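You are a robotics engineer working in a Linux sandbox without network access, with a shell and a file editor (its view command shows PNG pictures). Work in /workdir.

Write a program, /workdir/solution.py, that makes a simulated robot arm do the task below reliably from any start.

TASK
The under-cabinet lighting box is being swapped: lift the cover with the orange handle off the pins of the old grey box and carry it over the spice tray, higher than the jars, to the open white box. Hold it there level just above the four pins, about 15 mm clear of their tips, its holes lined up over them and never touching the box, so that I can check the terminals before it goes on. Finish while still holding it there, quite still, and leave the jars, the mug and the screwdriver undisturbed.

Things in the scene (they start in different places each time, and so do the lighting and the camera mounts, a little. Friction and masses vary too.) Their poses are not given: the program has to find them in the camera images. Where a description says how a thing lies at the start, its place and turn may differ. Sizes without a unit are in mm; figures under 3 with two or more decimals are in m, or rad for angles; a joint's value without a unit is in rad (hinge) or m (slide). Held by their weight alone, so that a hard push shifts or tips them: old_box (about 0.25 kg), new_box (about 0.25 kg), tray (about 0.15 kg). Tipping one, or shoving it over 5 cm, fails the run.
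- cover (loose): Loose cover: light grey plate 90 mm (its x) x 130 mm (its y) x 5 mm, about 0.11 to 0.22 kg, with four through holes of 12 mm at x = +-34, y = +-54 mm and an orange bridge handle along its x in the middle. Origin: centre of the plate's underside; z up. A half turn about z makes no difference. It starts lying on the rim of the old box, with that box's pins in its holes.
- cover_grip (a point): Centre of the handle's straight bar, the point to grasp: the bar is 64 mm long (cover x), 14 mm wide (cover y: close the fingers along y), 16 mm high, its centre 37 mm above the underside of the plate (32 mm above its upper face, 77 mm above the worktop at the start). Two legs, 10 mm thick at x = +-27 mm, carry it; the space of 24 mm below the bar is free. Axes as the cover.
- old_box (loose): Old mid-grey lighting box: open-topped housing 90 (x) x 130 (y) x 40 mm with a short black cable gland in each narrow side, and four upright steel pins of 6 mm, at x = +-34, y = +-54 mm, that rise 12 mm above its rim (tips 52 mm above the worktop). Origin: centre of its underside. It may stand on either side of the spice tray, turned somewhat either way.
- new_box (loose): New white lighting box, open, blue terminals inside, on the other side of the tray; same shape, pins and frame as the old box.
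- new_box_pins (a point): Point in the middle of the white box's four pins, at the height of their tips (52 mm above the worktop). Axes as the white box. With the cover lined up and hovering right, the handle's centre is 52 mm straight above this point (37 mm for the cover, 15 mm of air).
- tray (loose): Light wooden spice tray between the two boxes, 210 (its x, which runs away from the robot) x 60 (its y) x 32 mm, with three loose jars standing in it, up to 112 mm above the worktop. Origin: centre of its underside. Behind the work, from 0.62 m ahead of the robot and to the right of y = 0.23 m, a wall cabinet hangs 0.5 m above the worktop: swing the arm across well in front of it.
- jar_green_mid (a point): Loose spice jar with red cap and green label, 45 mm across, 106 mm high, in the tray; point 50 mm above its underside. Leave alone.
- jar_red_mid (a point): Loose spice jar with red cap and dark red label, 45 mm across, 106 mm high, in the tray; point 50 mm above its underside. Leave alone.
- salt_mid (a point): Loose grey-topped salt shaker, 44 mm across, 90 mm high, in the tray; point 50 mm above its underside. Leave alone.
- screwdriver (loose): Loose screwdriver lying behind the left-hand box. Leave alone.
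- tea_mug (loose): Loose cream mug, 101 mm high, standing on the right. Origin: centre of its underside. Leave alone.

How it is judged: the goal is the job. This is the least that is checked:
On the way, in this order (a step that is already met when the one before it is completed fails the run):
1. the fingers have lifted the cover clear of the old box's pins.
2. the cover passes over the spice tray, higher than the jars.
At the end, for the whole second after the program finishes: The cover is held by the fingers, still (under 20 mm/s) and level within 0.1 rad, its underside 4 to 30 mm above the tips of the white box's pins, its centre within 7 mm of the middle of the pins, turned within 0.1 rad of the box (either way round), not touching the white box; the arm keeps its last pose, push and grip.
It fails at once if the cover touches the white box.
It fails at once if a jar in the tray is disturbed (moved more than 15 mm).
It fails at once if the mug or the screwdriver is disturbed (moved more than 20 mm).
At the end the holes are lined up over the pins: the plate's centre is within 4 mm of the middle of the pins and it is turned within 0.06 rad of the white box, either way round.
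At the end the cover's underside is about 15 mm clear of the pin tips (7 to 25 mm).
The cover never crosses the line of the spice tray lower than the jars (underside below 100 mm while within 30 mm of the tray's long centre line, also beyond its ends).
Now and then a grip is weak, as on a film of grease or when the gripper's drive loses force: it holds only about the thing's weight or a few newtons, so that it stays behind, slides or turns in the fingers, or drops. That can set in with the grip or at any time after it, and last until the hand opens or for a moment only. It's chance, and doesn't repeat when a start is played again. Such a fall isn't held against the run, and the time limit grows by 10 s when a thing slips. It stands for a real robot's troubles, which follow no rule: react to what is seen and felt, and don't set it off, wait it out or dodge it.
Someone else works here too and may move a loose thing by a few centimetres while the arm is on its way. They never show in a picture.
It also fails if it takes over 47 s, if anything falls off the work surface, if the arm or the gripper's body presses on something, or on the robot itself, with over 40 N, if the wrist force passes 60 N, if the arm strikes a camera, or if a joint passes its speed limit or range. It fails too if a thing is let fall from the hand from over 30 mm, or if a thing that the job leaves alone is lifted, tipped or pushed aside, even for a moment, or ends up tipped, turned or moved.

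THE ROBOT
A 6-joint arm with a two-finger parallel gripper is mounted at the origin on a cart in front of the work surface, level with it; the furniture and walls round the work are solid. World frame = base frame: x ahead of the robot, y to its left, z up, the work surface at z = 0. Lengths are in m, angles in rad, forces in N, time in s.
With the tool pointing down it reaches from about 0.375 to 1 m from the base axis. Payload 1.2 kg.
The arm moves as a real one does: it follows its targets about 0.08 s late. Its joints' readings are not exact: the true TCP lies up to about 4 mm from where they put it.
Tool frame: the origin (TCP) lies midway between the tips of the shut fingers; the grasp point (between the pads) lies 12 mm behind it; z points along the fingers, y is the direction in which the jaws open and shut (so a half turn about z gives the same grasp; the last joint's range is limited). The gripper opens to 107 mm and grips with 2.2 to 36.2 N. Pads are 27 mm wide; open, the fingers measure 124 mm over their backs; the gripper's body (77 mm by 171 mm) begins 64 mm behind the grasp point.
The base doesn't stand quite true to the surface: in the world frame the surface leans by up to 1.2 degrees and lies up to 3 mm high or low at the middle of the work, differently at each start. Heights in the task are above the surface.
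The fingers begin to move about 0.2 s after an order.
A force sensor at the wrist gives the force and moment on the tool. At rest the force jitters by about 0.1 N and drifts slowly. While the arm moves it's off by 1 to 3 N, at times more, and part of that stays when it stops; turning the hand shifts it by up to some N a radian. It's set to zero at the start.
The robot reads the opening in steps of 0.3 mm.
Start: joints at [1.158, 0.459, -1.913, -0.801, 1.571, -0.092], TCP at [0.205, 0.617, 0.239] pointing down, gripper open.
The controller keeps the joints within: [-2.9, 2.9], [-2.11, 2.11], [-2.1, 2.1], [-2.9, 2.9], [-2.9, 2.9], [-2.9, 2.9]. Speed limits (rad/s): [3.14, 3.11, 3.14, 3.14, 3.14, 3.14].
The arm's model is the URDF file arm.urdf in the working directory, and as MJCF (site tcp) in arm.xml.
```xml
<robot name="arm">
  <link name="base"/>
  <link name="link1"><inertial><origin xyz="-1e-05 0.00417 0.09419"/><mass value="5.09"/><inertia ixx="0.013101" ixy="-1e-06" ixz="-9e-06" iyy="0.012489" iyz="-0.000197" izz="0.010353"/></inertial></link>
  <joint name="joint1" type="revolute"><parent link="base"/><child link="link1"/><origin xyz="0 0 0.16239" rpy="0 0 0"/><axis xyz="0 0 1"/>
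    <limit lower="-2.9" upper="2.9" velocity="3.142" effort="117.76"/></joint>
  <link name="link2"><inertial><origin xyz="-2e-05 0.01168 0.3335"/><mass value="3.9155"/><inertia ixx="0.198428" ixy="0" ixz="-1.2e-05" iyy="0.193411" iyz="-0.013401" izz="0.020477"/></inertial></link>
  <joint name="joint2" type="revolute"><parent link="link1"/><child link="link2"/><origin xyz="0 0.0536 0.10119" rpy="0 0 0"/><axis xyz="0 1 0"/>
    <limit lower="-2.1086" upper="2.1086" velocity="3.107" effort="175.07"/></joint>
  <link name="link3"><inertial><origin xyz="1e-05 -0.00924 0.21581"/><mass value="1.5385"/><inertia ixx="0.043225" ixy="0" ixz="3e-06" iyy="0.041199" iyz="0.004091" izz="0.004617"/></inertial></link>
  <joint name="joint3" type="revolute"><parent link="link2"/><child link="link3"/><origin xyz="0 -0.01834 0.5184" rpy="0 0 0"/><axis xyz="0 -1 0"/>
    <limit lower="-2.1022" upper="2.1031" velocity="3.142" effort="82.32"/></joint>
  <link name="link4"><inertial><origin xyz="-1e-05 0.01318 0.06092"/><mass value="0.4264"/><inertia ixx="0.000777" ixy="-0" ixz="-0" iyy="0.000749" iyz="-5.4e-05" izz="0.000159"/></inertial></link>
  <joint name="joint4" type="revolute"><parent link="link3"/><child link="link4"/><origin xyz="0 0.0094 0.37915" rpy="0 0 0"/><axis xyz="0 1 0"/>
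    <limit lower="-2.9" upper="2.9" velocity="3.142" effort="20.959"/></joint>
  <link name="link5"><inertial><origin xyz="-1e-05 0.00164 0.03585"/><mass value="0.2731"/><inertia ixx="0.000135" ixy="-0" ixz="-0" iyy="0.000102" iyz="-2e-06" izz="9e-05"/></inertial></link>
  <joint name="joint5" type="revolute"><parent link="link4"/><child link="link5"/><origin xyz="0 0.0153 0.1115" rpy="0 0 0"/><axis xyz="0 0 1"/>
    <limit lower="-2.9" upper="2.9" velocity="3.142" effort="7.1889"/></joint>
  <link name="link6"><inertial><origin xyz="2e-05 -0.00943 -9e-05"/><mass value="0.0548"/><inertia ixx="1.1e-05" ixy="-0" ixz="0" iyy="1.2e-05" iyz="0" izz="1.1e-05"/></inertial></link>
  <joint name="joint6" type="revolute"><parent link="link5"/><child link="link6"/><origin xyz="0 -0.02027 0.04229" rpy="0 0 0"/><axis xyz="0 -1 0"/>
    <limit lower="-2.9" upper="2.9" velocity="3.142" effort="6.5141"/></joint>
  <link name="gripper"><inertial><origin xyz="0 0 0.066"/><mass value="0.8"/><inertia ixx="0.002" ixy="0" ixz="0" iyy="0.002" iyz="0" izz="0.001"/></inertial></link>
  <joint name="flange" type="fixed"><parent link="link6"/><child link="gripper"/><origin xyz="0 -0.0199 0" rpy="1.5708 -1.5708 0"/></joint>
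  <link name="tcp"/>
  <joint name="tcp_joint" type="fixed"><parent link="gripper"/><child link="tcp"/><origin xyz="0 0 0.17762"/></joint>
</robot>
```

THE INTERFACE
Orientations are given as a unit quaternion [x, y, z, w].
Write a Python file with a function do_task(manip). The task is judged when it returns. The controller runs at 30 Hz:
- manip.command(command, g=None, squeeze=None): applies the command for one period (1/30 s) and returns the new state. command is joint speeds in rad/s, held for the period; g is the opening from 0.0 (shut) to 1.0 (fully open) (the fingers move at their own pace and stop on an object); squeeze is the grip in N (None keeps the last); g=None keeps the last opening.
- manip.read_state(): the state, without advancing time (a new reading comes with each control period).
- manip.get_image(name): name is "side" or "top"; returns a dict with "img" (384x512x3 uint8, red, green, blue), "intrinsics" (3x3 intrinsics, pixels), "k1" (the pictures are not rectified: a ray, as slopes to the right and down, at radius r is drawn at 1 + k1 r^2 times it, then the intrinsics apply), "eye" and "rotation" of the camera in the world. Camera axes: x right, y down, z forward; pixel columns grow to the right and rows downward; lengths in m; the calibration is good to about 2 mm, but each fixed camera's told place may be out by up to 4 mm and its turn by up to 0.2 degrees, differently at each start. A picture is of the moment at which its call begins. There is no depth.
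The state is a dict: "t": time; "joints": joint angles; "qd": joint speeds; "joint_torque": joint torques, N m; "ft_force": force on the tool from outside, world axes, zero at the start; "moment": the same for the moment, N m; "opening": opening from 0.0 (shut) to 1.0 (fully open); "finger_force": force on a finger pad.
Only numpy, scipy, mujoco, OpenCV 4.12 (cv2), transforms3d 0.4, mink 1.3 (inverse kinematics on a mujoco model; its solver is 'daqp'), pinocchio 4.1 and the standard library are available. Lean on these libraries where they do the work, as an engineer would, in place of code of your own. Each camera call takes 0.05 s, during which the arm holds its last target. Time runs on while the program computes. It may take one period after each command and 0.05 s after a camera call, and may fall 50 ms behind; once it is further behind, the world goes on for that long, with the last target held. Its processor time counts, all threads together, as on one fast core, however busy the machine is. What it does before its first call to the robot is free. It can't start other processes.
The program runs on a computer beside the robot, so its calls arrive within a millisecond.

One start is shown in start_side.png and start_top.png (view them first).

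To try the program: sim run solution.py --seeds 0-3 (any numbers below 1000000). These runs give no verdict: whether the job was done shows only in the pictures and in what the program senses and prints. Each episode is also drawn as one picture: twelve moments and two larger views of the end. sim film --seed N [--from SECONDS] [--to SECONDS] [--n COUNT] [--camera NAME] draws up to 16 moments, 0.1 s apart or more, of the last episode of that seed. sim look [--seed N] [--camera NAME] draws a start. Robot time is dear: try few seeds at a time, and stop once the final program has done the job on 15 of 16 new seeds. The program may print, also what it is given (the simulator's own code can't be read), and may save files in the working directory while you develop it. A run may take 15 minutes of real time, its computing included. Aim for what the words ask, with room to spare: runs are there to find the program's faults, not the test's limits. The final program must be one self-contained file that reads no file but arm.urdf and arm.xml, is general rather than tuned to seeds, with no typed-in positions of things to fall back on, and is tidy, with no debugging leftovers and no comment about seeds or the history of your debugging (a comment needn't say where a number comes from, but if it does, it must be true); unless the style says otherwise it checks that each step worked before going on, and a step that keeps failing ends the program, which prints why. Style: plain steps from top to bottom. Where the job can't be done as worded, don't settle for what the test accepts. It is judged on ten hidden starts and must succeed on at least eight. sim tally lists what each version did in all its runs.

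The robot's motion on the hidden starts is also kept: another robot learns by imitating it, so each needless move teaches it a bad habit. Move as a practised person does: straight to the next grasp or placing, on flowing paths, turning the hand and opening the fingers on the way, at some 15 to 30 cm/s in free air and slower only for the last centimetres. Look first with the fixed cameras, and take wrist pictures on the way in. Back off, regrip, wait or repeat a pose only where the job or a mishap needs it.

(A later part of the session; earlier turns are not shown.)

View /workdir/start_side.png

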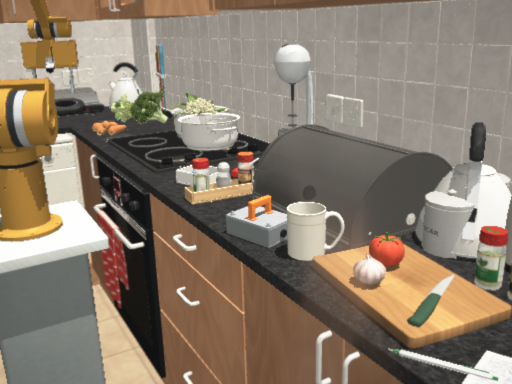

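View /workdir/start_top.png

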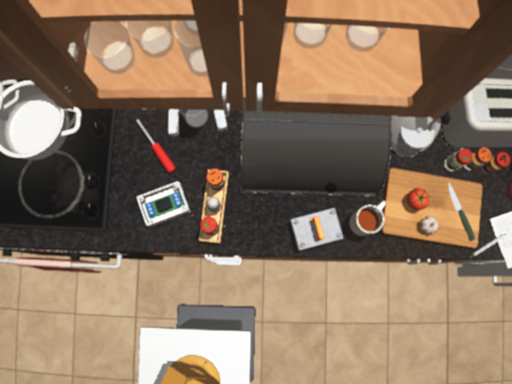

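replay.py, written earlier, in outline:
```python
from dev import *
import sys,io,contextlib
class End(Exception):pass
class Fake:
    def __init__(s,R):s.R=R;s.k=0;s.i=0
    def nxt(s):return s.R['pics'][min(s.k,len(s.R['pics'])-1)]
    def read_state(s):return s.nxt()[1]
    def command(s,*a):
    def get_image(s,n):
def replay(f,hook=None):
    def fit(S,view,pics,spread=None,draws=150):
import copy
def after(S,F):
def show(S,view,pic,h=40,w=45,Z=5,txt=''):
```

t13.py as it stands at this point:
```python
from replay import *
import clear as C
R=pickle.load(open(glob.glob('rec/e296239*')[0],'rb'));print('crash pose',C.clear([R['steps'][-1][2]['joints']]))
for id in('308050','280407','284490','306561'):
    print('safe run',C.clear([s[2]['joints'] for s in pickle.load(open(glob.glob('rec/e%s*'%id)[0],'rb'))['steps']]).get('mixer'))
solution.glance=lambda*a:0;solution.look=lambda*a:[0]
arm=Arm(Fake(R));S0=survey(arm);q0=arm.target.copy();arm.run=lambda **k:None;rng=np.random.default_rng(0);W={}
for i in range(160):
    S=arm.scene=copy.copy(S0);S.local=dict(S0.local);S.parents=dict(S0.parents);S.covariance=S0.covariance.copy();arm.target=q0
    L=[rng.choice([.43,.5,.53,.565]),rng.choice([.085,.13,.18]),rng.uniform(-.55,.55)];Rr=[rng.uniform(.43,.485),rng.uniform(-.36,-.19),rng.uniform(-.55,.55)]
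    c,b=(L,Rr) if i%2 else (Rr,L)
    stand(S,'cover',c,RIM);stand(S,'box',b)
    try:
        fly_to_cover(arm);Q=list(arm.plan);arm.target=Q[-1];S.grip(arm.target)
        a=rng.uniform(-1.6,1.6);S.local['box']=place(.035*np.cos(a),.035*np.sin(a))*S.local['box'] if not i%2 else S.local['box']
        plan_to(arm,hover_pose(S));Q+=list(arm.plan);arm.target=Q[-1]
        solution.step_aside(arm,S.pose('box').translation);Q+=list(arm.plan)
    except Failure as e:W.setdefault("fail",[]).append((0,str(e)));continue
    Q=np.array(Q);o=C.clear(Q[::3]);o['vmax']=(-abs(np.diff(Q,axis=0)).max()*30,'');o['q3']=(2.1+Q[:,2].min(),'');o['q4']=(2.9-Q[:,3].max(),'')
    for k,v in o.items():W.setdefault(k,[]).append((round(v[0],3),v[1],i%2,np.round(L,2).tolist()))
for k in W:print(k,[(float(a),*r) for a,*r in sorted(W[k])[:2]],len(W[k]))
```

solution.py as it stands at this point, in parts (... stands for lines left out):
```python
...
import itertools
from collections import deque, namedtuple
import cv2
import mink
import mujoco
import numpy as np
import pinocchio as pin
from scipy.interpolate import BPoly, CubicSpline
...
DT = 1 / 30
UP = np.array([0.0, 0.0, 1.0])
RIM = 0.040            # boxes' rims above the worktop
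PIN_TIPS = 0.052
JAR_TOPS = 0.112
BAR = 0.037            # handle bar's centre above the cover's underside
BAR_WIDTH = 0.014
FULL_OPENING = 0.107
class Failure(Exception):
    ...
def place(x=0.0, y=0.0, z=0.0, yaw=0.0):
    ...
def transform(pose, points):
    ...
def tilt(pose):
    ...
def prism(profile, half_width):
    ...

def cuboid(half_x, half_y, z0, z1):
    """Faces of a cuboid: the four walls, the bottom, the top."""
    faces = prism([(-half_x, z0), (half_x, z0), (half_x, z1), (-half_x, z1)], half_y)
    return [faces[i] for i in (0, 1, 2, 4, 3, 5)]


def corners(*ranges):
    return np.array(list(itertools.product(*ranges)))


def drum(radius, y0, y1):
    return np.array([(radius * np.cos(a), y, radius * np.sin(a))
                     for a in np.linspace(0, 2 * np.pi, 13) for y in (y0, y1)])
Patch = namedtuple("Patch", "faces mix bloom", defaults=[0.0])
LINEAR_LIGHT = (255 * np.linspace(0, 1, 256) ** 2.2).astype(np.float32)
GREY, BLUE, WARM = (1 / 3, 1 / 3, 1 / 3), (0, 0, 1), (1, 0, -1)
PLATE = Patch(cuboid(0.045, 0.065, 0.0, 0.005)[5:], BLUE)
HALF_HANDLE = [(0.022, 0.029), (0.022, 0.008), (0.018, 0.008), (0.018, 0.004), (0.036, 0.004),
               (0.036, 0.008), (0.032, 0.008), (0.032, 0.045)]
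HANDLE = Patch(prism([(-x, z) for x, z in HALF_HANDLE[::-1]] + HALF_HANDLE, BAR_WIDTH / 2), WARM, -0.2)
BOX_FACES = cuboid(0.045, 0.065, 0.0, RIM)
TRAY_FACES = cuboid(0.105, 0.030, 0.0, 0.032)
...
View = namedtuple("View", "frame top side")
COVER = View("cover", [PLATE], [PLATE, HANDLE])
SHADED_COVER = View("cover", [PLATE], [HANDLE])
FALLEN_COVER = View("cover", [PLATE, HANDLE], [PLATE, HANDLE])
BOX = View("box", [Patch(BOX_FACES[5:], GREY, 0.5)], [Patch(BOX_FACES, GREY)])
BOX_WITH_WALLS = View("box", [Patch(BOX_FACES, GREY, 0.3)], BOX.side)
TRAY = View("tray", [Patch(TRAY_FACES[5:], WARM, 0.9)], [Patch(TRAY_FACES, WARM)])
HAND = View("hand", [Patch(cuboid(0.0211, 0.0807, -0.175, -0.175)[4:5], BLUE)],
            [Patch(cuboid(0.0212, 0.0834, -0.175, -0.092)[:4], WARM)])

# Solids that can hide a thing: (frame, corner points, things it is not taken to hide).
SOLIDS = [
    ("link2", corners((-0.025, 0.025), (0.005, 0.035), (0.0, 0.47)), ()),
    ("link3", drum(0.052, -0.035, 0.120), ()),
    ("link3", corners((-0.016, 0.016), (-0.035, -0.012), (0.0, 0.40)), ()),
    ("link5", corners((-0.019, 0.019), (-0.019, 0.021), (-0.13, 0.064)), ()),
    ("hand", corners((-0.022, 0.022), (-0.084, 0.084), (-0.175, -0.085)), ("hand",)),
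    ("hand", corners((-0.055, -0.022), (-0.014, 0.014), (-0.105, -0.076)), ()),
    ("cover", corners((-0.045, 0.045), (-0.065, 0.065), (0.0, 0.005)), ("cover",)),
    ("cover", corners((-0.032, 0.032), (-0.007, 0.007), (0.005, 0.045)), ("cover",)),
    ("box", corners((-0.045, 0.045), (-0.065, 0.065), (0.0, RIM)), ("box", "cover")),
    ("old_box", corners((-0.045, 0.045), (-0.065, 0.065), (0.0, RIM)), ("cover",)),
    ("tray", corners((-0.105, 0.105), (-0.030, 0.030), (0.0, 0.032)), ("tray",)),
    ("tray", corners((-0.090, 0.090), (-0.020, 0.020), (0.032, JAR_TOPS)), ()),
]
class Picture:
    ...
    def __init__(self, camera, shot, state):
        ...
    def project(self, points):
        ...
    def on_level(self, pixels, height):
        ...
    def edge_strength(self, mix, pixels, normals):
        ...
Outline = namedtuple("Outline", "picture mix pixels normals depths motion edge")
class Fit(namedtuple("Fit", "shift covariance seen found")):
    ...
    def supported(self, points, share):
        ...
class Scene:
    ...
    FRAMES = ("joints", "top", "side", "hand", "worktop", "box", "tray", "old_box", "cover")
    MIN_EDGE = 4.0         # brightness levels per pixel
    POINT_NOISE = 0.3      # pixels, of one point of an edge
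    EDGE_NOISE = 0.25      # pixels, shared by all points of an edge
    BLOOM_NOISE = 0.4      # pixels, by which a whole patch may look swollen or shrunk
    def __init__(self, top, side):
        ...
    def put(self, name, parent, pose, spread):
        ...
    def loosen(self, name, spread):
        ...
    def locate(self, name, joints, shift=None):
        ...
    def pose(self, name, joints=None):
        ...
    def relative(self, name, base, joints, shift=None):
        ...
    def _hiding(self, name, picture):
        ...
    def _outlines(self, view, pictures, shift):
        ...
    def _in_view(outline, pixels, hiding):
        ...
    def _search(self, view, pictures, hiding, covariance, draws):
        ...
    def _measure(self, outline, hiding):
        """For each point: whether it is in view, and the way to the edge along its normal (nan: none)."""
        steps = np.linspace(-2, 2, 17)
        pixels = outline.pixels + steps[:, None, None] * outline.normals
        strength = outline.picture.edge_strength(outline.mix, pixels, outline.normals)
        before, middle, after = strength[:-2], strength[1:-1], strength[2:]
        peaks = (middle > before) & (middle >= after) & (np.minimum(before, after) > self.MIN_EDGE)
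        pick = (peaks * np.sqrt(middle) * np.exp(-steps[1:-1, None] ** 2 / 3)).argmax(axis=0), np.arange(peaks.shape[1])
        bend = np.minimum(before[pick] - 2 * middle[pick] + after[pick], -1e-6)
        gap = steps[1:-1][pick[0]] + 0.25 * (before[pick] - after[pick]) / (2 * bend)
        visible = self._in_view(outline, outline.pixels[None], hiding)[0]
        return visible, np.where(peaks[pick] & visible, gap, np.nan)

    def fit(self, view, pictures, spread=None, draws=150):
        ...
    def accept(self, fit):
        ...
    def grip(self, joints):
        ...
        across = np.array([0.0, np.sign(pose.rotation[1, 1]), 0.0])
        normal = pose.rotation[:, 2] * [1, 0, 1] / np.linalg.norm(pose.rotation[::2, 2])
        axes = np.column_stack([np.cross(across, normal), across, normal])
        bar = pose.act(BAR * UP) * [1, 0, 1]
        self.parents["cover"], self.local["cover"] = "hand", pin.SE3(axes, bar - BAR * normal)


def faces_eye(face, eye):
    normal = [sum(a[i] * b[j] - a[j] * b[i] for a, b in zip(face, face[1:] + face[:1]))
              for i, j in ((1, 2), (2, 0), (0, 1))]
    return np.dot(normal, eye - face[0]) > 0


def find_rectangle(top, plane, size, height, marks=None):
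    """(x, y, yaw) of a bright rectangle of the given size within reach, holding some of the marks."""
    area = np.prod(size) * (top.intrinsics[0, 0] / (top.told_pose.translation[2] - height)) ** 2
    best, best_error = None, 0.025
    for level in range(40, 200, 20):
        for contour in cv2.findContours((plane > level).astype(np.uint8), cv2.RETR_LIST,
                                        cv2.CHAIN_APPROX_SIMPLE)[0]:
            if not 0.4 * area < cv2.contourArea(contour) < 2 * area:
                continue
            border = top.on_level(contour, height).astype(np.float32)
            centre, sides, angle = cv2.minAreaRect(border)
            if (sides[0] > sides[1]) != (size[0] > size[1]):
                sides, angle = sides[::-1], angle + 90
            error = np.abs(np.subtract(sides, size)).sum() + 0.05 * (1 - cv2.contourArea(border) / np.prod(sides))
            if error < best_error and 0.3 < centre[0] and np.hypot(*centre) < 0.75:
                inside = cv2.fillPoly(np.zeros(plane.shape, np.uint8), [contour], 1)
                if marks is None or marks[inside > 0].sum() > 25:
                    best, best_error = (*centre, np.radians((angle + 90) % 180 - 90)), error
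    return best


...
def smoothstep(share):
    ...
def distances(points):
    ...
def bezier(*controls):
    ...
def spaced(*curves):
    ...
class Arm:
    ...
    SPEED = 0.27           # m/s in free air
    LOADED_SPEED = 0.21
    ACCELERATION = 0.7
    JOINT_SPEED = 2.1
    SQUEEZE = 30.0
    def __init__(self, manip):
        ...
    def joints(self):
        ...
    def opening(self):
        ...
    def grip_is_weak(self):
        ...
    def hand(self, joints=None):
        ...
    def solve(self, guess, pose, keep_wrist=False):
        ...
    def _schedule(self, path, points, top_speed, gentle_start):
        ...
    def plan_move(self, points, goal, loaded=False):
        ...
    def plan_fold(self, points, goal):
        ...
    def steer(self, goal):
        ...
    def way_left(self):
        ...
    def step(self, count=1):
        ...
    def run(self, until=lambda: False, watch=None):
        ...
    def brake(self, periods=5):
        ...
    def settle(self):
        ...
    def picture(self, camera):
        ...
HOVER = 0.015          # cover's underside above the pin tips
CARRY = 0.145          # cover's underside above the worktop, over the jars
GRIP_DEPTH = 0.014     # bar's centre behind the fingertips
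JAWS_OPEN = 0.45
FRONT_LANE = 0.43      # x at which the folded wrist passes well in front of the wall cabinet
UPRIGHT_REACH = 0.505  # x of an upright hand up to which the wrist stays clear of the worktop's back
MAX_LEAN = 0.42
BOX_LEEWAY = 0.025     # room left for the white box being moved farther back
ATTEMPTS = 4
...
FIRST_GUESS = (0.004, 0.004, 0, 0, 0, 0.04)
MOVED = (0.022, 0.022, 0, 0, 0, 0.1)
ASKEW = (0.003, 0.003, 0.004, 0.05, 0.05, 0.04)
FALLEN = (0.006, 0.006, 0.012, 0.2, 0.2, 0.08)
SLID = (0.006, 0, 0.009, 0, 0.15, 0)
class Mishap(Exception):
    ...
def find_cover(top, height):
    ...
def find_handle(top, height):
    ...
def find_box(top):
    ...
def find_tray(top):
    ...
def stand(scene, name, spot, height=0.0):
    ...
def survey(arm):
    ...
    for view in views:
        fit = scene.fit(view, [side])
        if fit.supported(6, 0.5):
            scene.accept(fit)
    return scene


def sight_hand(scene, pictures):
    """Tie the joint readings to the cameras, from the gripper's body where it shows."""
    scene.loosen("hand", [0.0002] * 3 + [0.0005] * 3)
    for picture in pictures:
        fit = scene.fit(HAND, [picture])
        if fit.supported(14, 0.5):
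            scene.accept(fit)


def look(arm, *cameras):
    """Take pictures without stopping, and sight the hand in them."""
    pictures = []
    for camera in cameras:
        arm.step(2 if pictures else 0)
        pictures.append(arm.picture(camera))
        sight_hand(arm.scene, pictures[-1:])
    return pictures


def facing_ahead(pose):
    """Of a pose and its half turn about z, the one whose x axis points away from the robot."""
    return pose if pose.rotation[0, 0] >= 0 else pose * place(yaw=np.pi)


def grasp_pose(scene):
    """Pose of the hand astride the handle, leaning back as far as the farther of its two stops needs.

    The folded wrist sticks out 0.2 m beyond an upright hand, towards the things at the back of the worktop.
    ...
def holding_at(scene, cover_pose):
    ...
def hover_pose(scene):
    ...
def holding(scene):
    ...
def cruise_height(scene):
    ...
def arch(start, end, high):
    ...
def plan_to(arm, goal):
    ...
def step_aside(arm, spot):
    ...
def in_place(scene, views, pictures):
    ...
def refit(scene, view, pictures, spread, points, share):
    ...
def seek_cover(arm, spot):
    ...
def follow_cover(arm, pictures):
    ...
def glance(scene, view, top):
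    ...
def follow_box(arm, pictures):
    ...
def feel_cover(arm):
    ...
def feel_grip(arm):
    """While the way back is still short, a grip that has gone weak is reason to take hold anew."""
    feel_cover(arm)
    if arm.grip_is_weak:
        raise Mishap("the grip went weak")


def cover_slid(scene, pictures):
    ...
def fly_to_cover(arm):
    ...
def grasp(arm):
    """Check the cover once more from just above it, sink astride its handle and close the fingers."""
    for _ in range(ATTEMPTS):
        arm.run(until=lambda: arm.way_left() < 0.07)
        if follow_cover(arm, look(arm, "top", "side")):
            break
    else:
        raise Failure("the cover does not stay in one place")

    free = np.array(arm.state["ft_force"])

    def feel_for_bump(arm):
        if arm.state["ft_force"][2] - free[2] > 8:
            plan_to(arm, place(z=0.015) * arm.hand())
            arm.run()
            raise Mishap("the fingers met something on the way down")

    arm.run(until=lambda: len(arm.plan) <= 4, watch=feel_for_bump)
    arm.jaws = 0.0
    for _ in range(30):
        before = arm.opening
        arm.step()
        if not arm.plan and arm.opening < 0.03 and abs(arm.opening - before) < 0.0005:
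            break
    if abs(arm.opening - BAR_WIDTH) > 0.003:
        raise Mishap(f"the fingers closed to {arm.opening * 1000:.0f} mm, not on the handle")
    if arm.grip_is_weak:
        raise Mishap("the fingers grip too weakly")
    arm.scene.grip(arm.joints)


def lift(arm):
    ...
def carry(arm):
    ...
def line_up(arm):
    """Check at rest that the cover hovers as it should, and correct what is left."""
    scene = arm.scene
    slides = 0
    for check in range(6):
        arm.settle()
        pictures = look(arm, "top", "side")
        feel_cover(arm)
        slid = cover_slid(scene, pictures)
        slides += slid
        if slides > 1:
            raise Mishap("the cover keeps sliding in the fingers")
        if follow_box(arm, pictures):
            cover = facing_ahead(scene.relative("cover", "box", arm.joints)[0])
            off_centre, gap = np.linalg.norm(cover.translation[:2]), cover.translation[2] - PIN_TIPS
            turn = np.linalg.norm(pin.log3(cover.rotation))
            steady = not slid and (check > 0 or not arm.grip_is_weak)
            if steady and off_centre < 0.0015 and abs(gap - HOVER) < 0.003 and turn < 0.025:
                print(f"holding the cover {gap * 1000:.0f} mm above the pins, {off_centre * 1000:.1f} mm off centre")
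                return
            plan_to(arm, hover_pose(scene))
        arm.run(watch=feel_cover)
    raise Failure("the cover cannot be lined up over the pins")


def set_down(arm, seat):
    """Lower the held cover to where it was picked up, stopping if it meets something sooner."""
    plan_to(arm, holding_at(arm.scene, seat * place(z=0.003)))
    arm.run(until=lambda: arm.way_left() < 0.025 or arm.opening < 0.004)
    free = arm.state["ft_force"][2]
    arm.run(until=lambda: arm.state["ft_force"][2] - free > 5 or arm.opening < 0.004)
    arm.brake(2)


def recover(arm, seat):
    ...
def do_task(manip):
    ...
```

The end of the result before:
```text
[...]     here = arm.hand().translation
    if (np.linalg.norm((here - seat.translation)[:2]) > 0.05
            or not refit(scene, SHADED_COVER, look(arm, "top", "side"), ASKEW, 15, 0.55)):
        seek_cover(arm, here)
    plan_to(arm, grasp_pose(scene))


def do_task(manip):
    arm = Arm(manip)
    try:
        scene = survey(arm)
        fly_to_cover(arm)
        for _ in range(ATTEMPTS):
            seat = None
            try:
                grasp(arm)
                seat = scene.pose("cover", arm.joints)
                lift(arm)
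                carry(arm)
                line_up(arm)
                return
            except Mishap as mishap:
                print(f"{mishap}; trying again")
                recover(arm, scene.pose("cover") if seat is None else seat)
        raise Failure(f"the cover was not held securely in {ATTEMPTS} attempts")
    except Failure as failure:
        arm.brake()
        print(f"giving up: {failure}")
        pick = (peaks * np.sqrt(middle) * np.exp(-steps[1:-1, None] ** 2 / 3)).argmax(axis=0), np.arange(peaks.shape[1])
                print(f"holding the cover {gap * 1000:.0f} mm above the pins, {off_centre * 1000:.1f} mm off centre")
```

```bash
cd /workdir; python - <<'E'
s=open('solution.py').read()
def rep(a,b):
    global s
    assert s.count(a)==1,a
    s=s.replace(a,b)
a=s.index('def faces_eye');b=s.index('def find_rectangle');fe=s[a:b];s=s[:a]+s[b:]
rep('def corners(*ranges):\n',fe+'def corners(*ranges):\n')
rep('''        pick = (peaks * np.sqrt(middle) * np.exp(-steps[1:-1, None] ** 2 / 3)).argmax(axis=0), np.arange(peaks.shape[1])
''','''        appeal = peaks * np.sqrt(middle) * np.exp(-steps[1:-1, None] ** 2 / 3)
        pick = appeal.argmax(axis=0), np.arange(peaks.shape[1])
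''')
rep('''                print(f"holding the cover {gap * 1000:.0f} mm above the pins, {off_centre * 1000:.1f} mm off centre")
''','''                print(f"holding the cover, by estimate {gap * 1000:.0f} mm above the pins "
                      f"and {off_centre * 1000:.1f} mm off centre")
''')
a=s.index('def sight_hand');b=s.index('def facing_ahead')
s=s[:a]+'''def look(arm, *cameras):
    """Take pictures without stopping; where they show the gripper's body, tie the arm to the cameras."""
    pictures = []
    for camera in cameras:
        arm.step(2 if pictures else 0)
        pictures.append(arm.picture(camera))
        arm.scene.loosen("hand", [0.0002] * 3 + [0.0005] * 3)
        fit = arm.scene.fit(HAND, pictures[-1:])
        if fit.supported(14, 0.5):
            arm.scene.accept(fit)
    return pictures


'''+s[b:]
rep('''    free = np.array(arm.state["ft_force"])
''','''    free = arm.state["ft_force"][2]
''');rep('free[2] > 8','free > 8')
rep('''HAND = View("hand"''','''# The gripper's body: its white top from above, its ochre walls from the side.
HAND = View("hand"''')
rep('''    if arm.grip_is_weak:
        raise Mishap("the fingers grip''','''    if arm.grip_is_weak:
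        raise Mishap("the fingers grip''')
open('solution.py','w').write(s)
E
sed -n 290,625p solution.py; cat > t16.py <<'E'
from replay import *
R=pickle.load(open(glob.glob('rec/e296239*')[0],'rb'));arm=Arm(Fake(R));S=survey(arm)
plan_to(arm,arm.hand());print(len(arm.plan),np.abs(np.array(arm.plan)-arm.target).max())
plan_to(arm,place(.002,0,.005)*arm.hand());print(len(arm.plan))
E
python t16.py
```

```bash
cd /workdir; sim run solution.py --seeds 100-107
```

```text
                pixels = outline.pixels + moves.reshape(len(trials), -1, 2)
                strength = outline.picture.edge_strength(outline.mix, pixels, outline.normals)
                merit = strength / (strength + 3 * self.MIN_EDGE) - 0.15
                score += (merit * self._in_view(outline, pixels, hiding)).sum(axis=1)
            best = trials[score.argmax()]
        return root @ best

    def _measure(self, outline, hiding):
        """For each point: whether it is in view, and the way to the edge along its normal (nan: none)."""
        steps = np.linspace(-2, 2, 17)
        pixels = outline.pixels + steps[:, None, None] * outline.normals
        strength = outline.picture.edge_strength(outline.mix, pixels, outline.normals)
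        before, middle, after = strength[:-2], strength[1:-1], strength[2:]
        peaks = (middle > before) & (middle >= after) & (np.minimum(before, after) > self.MIN_EDGE)
        appeal = peaks * np.sqrt(middle) * np.exp(-steps[1:-1, None] ** 2 / 3)
        pick = appeal.argmax(axis=0), np.arange(peaks.shape[1])
        bend = np.minimum(before[pick] - 2 * middle[pick] + after[pick], -1e-6)
        gap = steps[1:-1][pick[0]] + 0.25 * (before[pick] - after[pick]) / (2 * bend)
        visible = self._in_view(outline, outline.pixels[None], hiding)[0]
        return visible, np.where(peaks[pick] & visible, gap, np.nan)

    def fit(self, view, pictures, spread=None, draws=150):
        """Fit a thing to the pictures, allowing that it has moved by `spread`; changes nothing yet."""
        prior = self.covariance.copy()
        if spread is not None:
            prior[self.slots[view.frame], self.slots[view.frame]] += np.diag(np.square(spread))
        hiding = {picture: self._hiding(view.frame, picture) for picture in pictures}
        shift = self._search(view, pictures, hiding, prior, draws) if draws else np.zeros(len(prior))
        for _ in range(3):
            rows, gaps, edges, seen = [], [], [], 0
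            for i, outline in enumerate(self._outlines(view, pictures, shift)):
                visible, gap = self._measure(outline, hiding)
                hit = np.isfinite(gap)
                rows.append(np.einsum("ni,nij->nj", outline.normals[hit], outline.motion[hit]))
                gaps.append(gap[hit])
                edges.append(100 * i + outline.edge[hit])
                seen += int(visible.sum())
            rows, gaps, edges = (np.concatenate(part) for part in (rows, gaps, edges))
            noise = np.diag(self.POINT_NOISE ** 2 * (1 + (gaps / 0.7) ** 2) ** 2)
            noise += self.EDGE_NOISE ** 2 * (edges[:, None] == edges)
            noise += self.BLOOM_NOISE ** 2 * (edges[:, None] // 100 == edges // 100)
            gain = np.linalg.solve(rows @ prior @ rows.T + noise, rows @ prior).T
            step = gain @ (gaps + rows @ shift) - shift
            shift = shift + step
        found = int((np.abs(gaps - rows @ step) < 0.8).sum())
        return Fit(shift, prior - gain @ rows @ prior, seen, found)

    def accept(self, fit):
        self.covariance = (fit.covariance + fit.covariance.T) / 2
        self.offsets += fit.shift[self.slots["joints"]]
        for name in self.local:
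            self.local[name] = self.local[name] * pin.exp6(fit.shift[self.slots[name]])

    def grip(self, joints):
        """Move the cover's frame into the hand, whose pads centre it and square it up."""
        pose, motion = self.relative("cover", "hand", joints)
        change = np.eye(len(self.covariance))
        change[self.slots["cover"]] = np.diag([1, 0, 1, 0, 1, 0]) @ pose.inverse().action @ motion
        self.covariance = change @ self.covariance @ change.T
        self.loosen("cover", [0.0005, 0.0002, 0.0005, 0.003, 0.01, 0.003])
        across = np.array([0.0, np.sign(pose.rotation[1, 1]), 0.0])
        normal = pose.rotation[:, 2] * [1, 0, 1] / np.linalg.norm(pose.rotation[::2, 2])
        axes = np.column_stack([np.cross(across, normal), across, normal])
        bar = pose.act(BAR * UP) * [1, 0, 1]
        self.parents["cover"], self.local["cover"] = "hand", pin.SE3(axes, bar - BAR * normal)


def find_rectangle(top, plane, size, height, marks=None):
    """(x, y, yaw) of a bright rectangle of the given size within reach, holding some of the marks."""
    area = np.prod(size) * (top.intrinsics[0, 0] / (top.told_pose.translation[2] - height)) ** 2
    best, best_error = None, 0.025
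    for level in range(40, 200, 20):
        for contour in cv2.findContours((plane > level).astype(np.uint8), cv2.RETR_LIST,
                                        cv2.CHAIN_APPROX_SIMPLE)[0]:
            if not 0.4 * area < cv2.contourArea(contour) < 2 * area:
                continue
            border = top.on_level(contour, height).astype(np.float32)
            centre, sides, angle = cv2.minAreaRect(border)
            if (sides[0] > sides[1]) != (size[0] > size[1]):
                sides, angle = sides[::-1], angle + 90
            error = np.abs(np.subtract(sides, size)).sum() + 0.05 * (1 - cv2.contourArea(border) / np.prod(sides))
            if error < best_error and 0.3 < centre[0] and np.hypot(*centre) < 0.75:
                inside = cv2.fillPoly(np.zeros(plane.shape, np.uint8), [contour], 1)
                if marks is None or marks[inside > 0].sum() > 25:
                    best, best_error = (*centre, np.radians((angle + 90) % 180 - 90)), error
    return best


# ---------------------------------------------------------------- moving the arm

def smoothstep(share):
    share = np.clip(share, 0, 1)
    return share * share * (3 - 2 * share)


def distances(points):
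    return np.r_[0, np.cumsum(np.linalg.norm(np.diff(points, axis=0), axis=1))]


def bezier(*controls):
    return BPoly(np.array(controls)[:, None], [0, 1])(np.linspace(0, 1, 60))


def spaced(*curves):
    """Points about 8 mm apart along the joined curves."""
    points = np.vstack(curves)
    along = distances(points)
    at = np.linspace(0, along[-1], max(int(along[-1] / 0.008), 5) + 1)
    return np.column_stack([np.interp(at, along, column) for column in points.T])


class Arm:
    """Plans the hand's moves, in the scene's corrected coordinates, and plays them period by period."""

    SPEED = 0.27           # m/s in free air
    LOADED_SPEED = 0.21
    ACCELERATION = 0.7
    JOINT_SPEED = 2.1
    SQUEEZE = 30.0

    def __init__(self, manip):
        self.manip = manip
        self.scene = None
        model = mujoco.MjModel.from_xml_path("arm.xml")
        self.configuration = mink.Configuration(model)
        self.limits = [mink.ConfigurationLimit(model, min_distance_from_limits=0.02)]
        self.pose_task = mink.FrameTask("tcp", "site", 1.0, 0.3)
        self.point_task = mink.FrameTask("tcp", "site", 1.0, 0.0)
        self.wrist_task = mink.PostureTask(model, [0, 0, 0, 1, 1, 1])
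        self.state = manip.read_state()
        self.target = np.array(self.state["joints"])
        self.plan = deque()
        self.jaws = None
        self.pad_forces = deque([0.0], maxlen=4)

    @property
    def joints(self):
        return np.array(self.state["joints"])

    @property
    def opening(self):
        return self.state["opening"] * FULL_OPENING

    @property
    def grip_is_weak(self):
        return max(self.pad_forces) < 0.5 * self.SQUEEZE

    def hand(self, joints=None):
        """Pose of the hand at the given joint angles, by default at their present target."""
        return self.scene.pose("hand", self.target if joints is None else joints)

    def solve(self, guess, pose, keep_wrist=False):
        """Joint angles for a pose of the hand; with keep_wrist, for its position alone."""
        tasks = [self.point_task, self.wrist_task] if keep_wrist else [self.pose_task]
        tasks[0].set_target(mink.SE3.from_matrix((pose * self.scene.local["hand"].inverse()).homogeneous))
        self.configuration.update(guess + self.scene.offsets)
        self.wrist_task.set_target(self.configuration.q)
        for _ in range(40):
            step = mink.solve_ik(self.configuration, tasks, 1.0, "daqp", 1e-6, limits=self.limits)
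            self.configuration.integrate_inplace(step, 1.0)
            if np.abs(step).max() < 0.003:
                break
        if np.linalg.norm(tasks[0].compute_error(self.configuration)[:3]) > 0.001:
            raise Failure(f"the hand cannot reach {pose.translation.round(3)}")
        return self.configuration.q - self.scene.offsets

    def _schedule(self, path, points, top_speed, gentle_start):
        """Time a joint path: limited speed and acceleration, slow for the last centimetres."""
        along = distances(points)
        turns = np.abs(np.diff(path, axis=0)).max(axis=1) * top_speed / self.JOINT_SPEED
        length = np.r_[0, np.cumsum(np.maximum(np.diff(along), turns) + 1e-6)]
        at = np.linspace(0, length[-1], 300)
        near = np.minimum(at[-1] - at, at if gentle_start else np.inf)
        ramp = np.sqrt(2 * self.ACCELERATION * np.minimum(at, at[-1] - at))
        speed = np.minimum(np.minimum(top_speed, 0.04 + 2.2 * near), ramp)
        times = np.r_[0, np.cumsum(2 * np.diff(at) / (speed[1:] + speed[:-1]))]
        ticks = np.interp(np.arange(0, times[-1] + DT, DT), times, at)
        window = np.hanning(8)[1:-1]
        ticks = np.convolve(np.pad(ticks, 4, "edge"), window / window.sum(), "valid")
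        self.plan = deque(CubicSpline(length, path)(ticks))

    def plan_move(self, points, goal, loaded=False):
        """Plan along the points to the goal pose, turning the hand in the middle part of the way."""
        start = self.hand().rotation
        turn = pin.log3(start.T @ goal.rotation)
        shares = smoothstep(np.linspace(-0.3, 1.4, len(points)))
        path = [self.target]
        for point, share in zip(points[1:], shares[1:]):
            path.append(self.solve(path[-1], pin.SE3(start @ pin.exp3(share * turn), point)))
        self._schedule(np.array(path), points, self.LOADED_SPEED if loaded else self.SPEED, loaded)

    def plan_fold(self, points, goal):
        """Plan along the points while the wrist folds back under the forearm.

        With the wrist stretched outward, as at the start, the elbow's range keeps a hand that
        points down 0.6 m from the base, beyond the boxes.
        """
        bearing = np.arctan2(goal.translation[1], goal.translation[0])
        folded = self.solve(np.array([bearing, 0.9, -1.5, 2.3, -np.pi / 2, bearing]), goal)
        along = distances(points)
        shares = smoothstep(along / min(along[-1] - 0.11, 0.46))
        path = [self.target]
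        for point, share in zip(points[1:], shares[1:]):
            joints = path[-1]
            for _ in range(3):
                swing, shoulder, elbow = (joints - folded)[:3]
                upright = folded[3:] + [elbow - shoulder, 0, swing]
                guess = np.r_[joints[:3], (1 - share) * self.target[3:] + share * upright]
                joints = self.solve(guess, pin.SE3(goal.rotation, point), keep_wrist=True)
            path.append(joints)
        self._schedule(np.array(path), points, self.SPEED, False)

    def steer(self, goal):
        """Bend the rest of the plan so that it ends at a corrected goal."""
        if self.plan:
            path = np.array(self.plan)
            shares = smoothstep(np.arange(1, len(path) + 1) / max(0.6 * len(path), 1))
            self.plan = deque(path + shares[:, None] * (self.solve(path[-1], goal) - path[-1]))

    def way_left(self):
        """Straight distance from the hand's target to the end of the plan."""
        end = self.plan[-1] if self.plan else self.target
        return np.linalg.norm(self.hand(end).translation - self.hand().translation)

    def step(self, count=1):
        for _ in range(count):
            target = self.plan.popleft() if self.plan else self.target
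            self.state = self.manip.command((target - self.target) / DT, self.jaws, self.SQUEEZE)
            self.target = target
            self.pad_forces.append(self.state["finger_force"])

    def run(self, until=lambda: False, watch=None):
        """Play the plan, to its end or until a condition holds, calling watch(arm) each period."""
        while self.plan and not until():
            self.step()
            if watch:
                watch(self)

    def brake(self, periods=5):
        """Come to rest along the planned path."""
        if self.plan:
            path = np.vstack([self.target, self.plan])
            at = np.cumsum(np.linspace(1, 0, periods + 2)[1:-1])
            self.plan = deque(np.column_stack([np.interp(at, np.arange(len(path)), joint) for joint in path.T]))
            self.run()

    def settle(self):
        for _ in range(15):
            if np.abs(self.state["qd"]).max() < 0.012:
                break
            self.step()

    def picture(self, camera):
        self.step()
        state = self.manip.read_state()
        return Picture(camera, self.manip.get_image(camera), state)


# ---------------------------------------------------------------- the job

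HOVER = 0.015          # cover's underside above the pin tips
CARRY = 0.145          # cover's underside above the worktop, over the jars
GRIP_DEPTH = 0.014     # bar's centre behind the fingertips
JAWS_OPEN = 0.45
FRONT_LANE = 0.43      # x at which the folded wrist passes well in front of the wall cabinet
UPRIGHT_REACH = 0.505  # x of an upright hand up to which the wrist stays clear of the worktop's back
MAX_LEAN = 0.42
BOX_LEEWAY = 0.025     # room left for the white box being moved farther back
ATTEMPTS = 4

# Spreads (x, y, z, roll, pitch, yaw) of how far a thing may be from where it is believed to be.
FIRST_GUESS = (0.004, 0.004, 0, 0, 0, 0.04)
MOVED = (0.022, 0.022, 0, 0, 0, 0.1)
ASKEW = (0.003, 0.003, 0.004, 0.05, 0.05, 0.04)
FALLEN = (0.006, 0.006, 0.012, 0.2, 0.2, 0.08)
SLID = (0.006, 0, 0.009, 0, 0.15, 0)


class Mishap(Exception):
    """A step did not work out, but can be tried again."""


def find_cover(top, height):
    red, _, blue = cv2.split(top.image.astype(np.int16))
    return find_rectangle(top, np.maximum(red, blue), (0.090, 0.130), height + 0.005, red - blue > 90)


def find_handle(top, height):
    red, _, blue = cv2.split(top.image.astype(np.int16))
    return find_rectangle(top, red - blue, (0.070, 0.020), height + BAR)


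def find_box(top):
    red, _, blue = cv2.split(top.image.astype(np.int16))
    return find_rectangle(top, blue, (0.090, 0.130), RIM, (blue - red > 70) & (blue > 170))


def find_tray(top):
    return find_rectangle(top, top.image[..., 0], (0.210, 0.060), 0.032)


def stand(scene, name, spot, height=0.0):
    """Start a thing's estimate at a spot (x, y, yaw) on the worktop."""
    if spot is None:
        raise Failure(f"the top camera does not show the {name}")
    x, y, _ = scene.pose("worktop").actInv(np.array([spot[0], spot[1], 0.0]))
    scene.put(name, "worktop", place(x, y, height, spot[2]), FIRST_GUESS)


def survey(arm):
    """Find the cover, the white box and the tray, and with them the lie of the worktop."""
    top, side = arm.picture("top"), arm.picture("side")
    scene = arm.scene = Scene(top, side)
    cover = find_cover(top, RIM)
    stand(scene, "cover", cover, RIM)
    stand(scene, "old_box", cover)
    stand(scene, "box", find_box(top))
    stand(scene, "tray", find_tray(top))
    views = sorted((COVER, BOX, TRAY), key=lambda view: scene.pose(view.frame).translation[1])
    for view in views:
        fit = scene.fit(view, [top])
        if not fit.supported(25, 0.5):
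            raise Failure(f"the outline of the {view.frame} does not fit the top picture")
        scene.accept(fit)
    for view in views:
        fit = scene.fit(view, [side])
        if fit.supported(6, 0.5):
            scene.accept(fit)
    return scene


def look(arm, *cameras):
    """Take pictures without stopping; where they show the gripper's body, tie the arm to the cameras."""
    pictures = []
    for camera in cameras:
        arm.step(2 if pictures else 0)
5 5.551115123125783e-16
10
```

```text
seed 100: ran (10.63 s, 0.07 s of it while the program computed)
  peaks (forces smoothed over 0.04 s; joint_speed as a share of its limit): {'wrist_N': 2.71, 'joint_speed': 0.67}
  printed:
    holding the cover, by estimate 15 mm above the pins and 0.1 mm off centre
seed 101: ran (9.95 s, 0.07 s of it while the program computed)
  peaks (forces smoothed over 0.04 s; joint_speed as a share of its limit): {'wrist_N': 2.84, 'joint_speed': 0.67}
  printed:
    holding the cover, by estimate 14 mm above the pins and 0.1 mm off centre
seed 102: ran (11.03 s, 0.07 s of it while the program computed)
  peaks (forces smoothed over 0.04 s; joint_speed as a share of its limit): {'wrist_N': 2.8, 'joint_speed': 0.67}; upsets: ['new_box was moved 26 mm at 2.2 s']
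  printed:
    the box has been moved; following it
    holding the cover, by estimate 15 mm above the pins and 0.5 mm off centre
seed 103: ran (9.72 s, 0.07 s of it while the program computed)
  peaks (forces smoothed over 0.04 s; joint_speed as a share of its limit): {'wrist_N': 2.52, 'joint_speed': 0.67}; upsets: ['new_box was moved 18 mm at 6.4 s']
  printed:
    the box has been moved; following it
    holding the cover, by estimate 14 mm above the pins and 0.0 mm off centre
seed 104: ran (11.8 s, 0.07 s of it while the program computed)
  peaks (forces smoothed over 0.04 s; joint_speed as a share of its limit): {'wrist_N': 2.3, 'joint_speed': 0.67}
  printed:
    holding the cover, by estimate 15 mm above the pins and 0.2 mm off centre
seed 105: ran (10.35 s, 0.08 s of it while the program computed)
  peaks (forces smoothed over 0.04 s; joint_speed as a share of its limit): {'wrist_N': 2.47, 'joint_speed': 0.67}; upsets: ['new_box was moved 29 mm at 2.5 s']
  printed:
    the box has been moved; following it
    holding the cover, by estimate 15 mm above the pins and 1.0 mm off centre
seed 106: ran (9.82 s, 0.07 s of it while the program computed)
  peaks (forces smoothed over 0.04 s; joint_speed as a share of its limit): {'wrist_N': 3.02, 'joint_speed': 0.67}
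  printed:
    holding the cover, by estimate 15 mm above the pins and 0.3 mm off centre
seed 107: ran (11.42 s, 0.08 s of it while the program computed)
  peaks (forces smoothed over 0.04 s; joint_speed as a share of its limit): {'wrist_N': 2.34, 'joint_speed': 0.67}
  printed:
    holding the cover, by estimate 15 mm above the pins and 0.5 mm off centre
seed 100 drawn, picture: /workdir/pics/film_49_100.png
seed 101 drawn, picture: /workdir/pics/film_49_101.png
seed 102 drawn, picture: /workdir/pics/film_49_102.png
seed 103 drawn, picture: /workdir/pics/film_49_103.png
seed 104 drawn, picture: /workdir/pics/film_49_104.png
seed 105 drawn, picture: /workdir/pics/film_49_105.png
seed 106 drawn, picture: /workdir/pics/film_49_106.png
seed 107 drawn, picture: /workdir/pics/film_49_107.png
8 run
```

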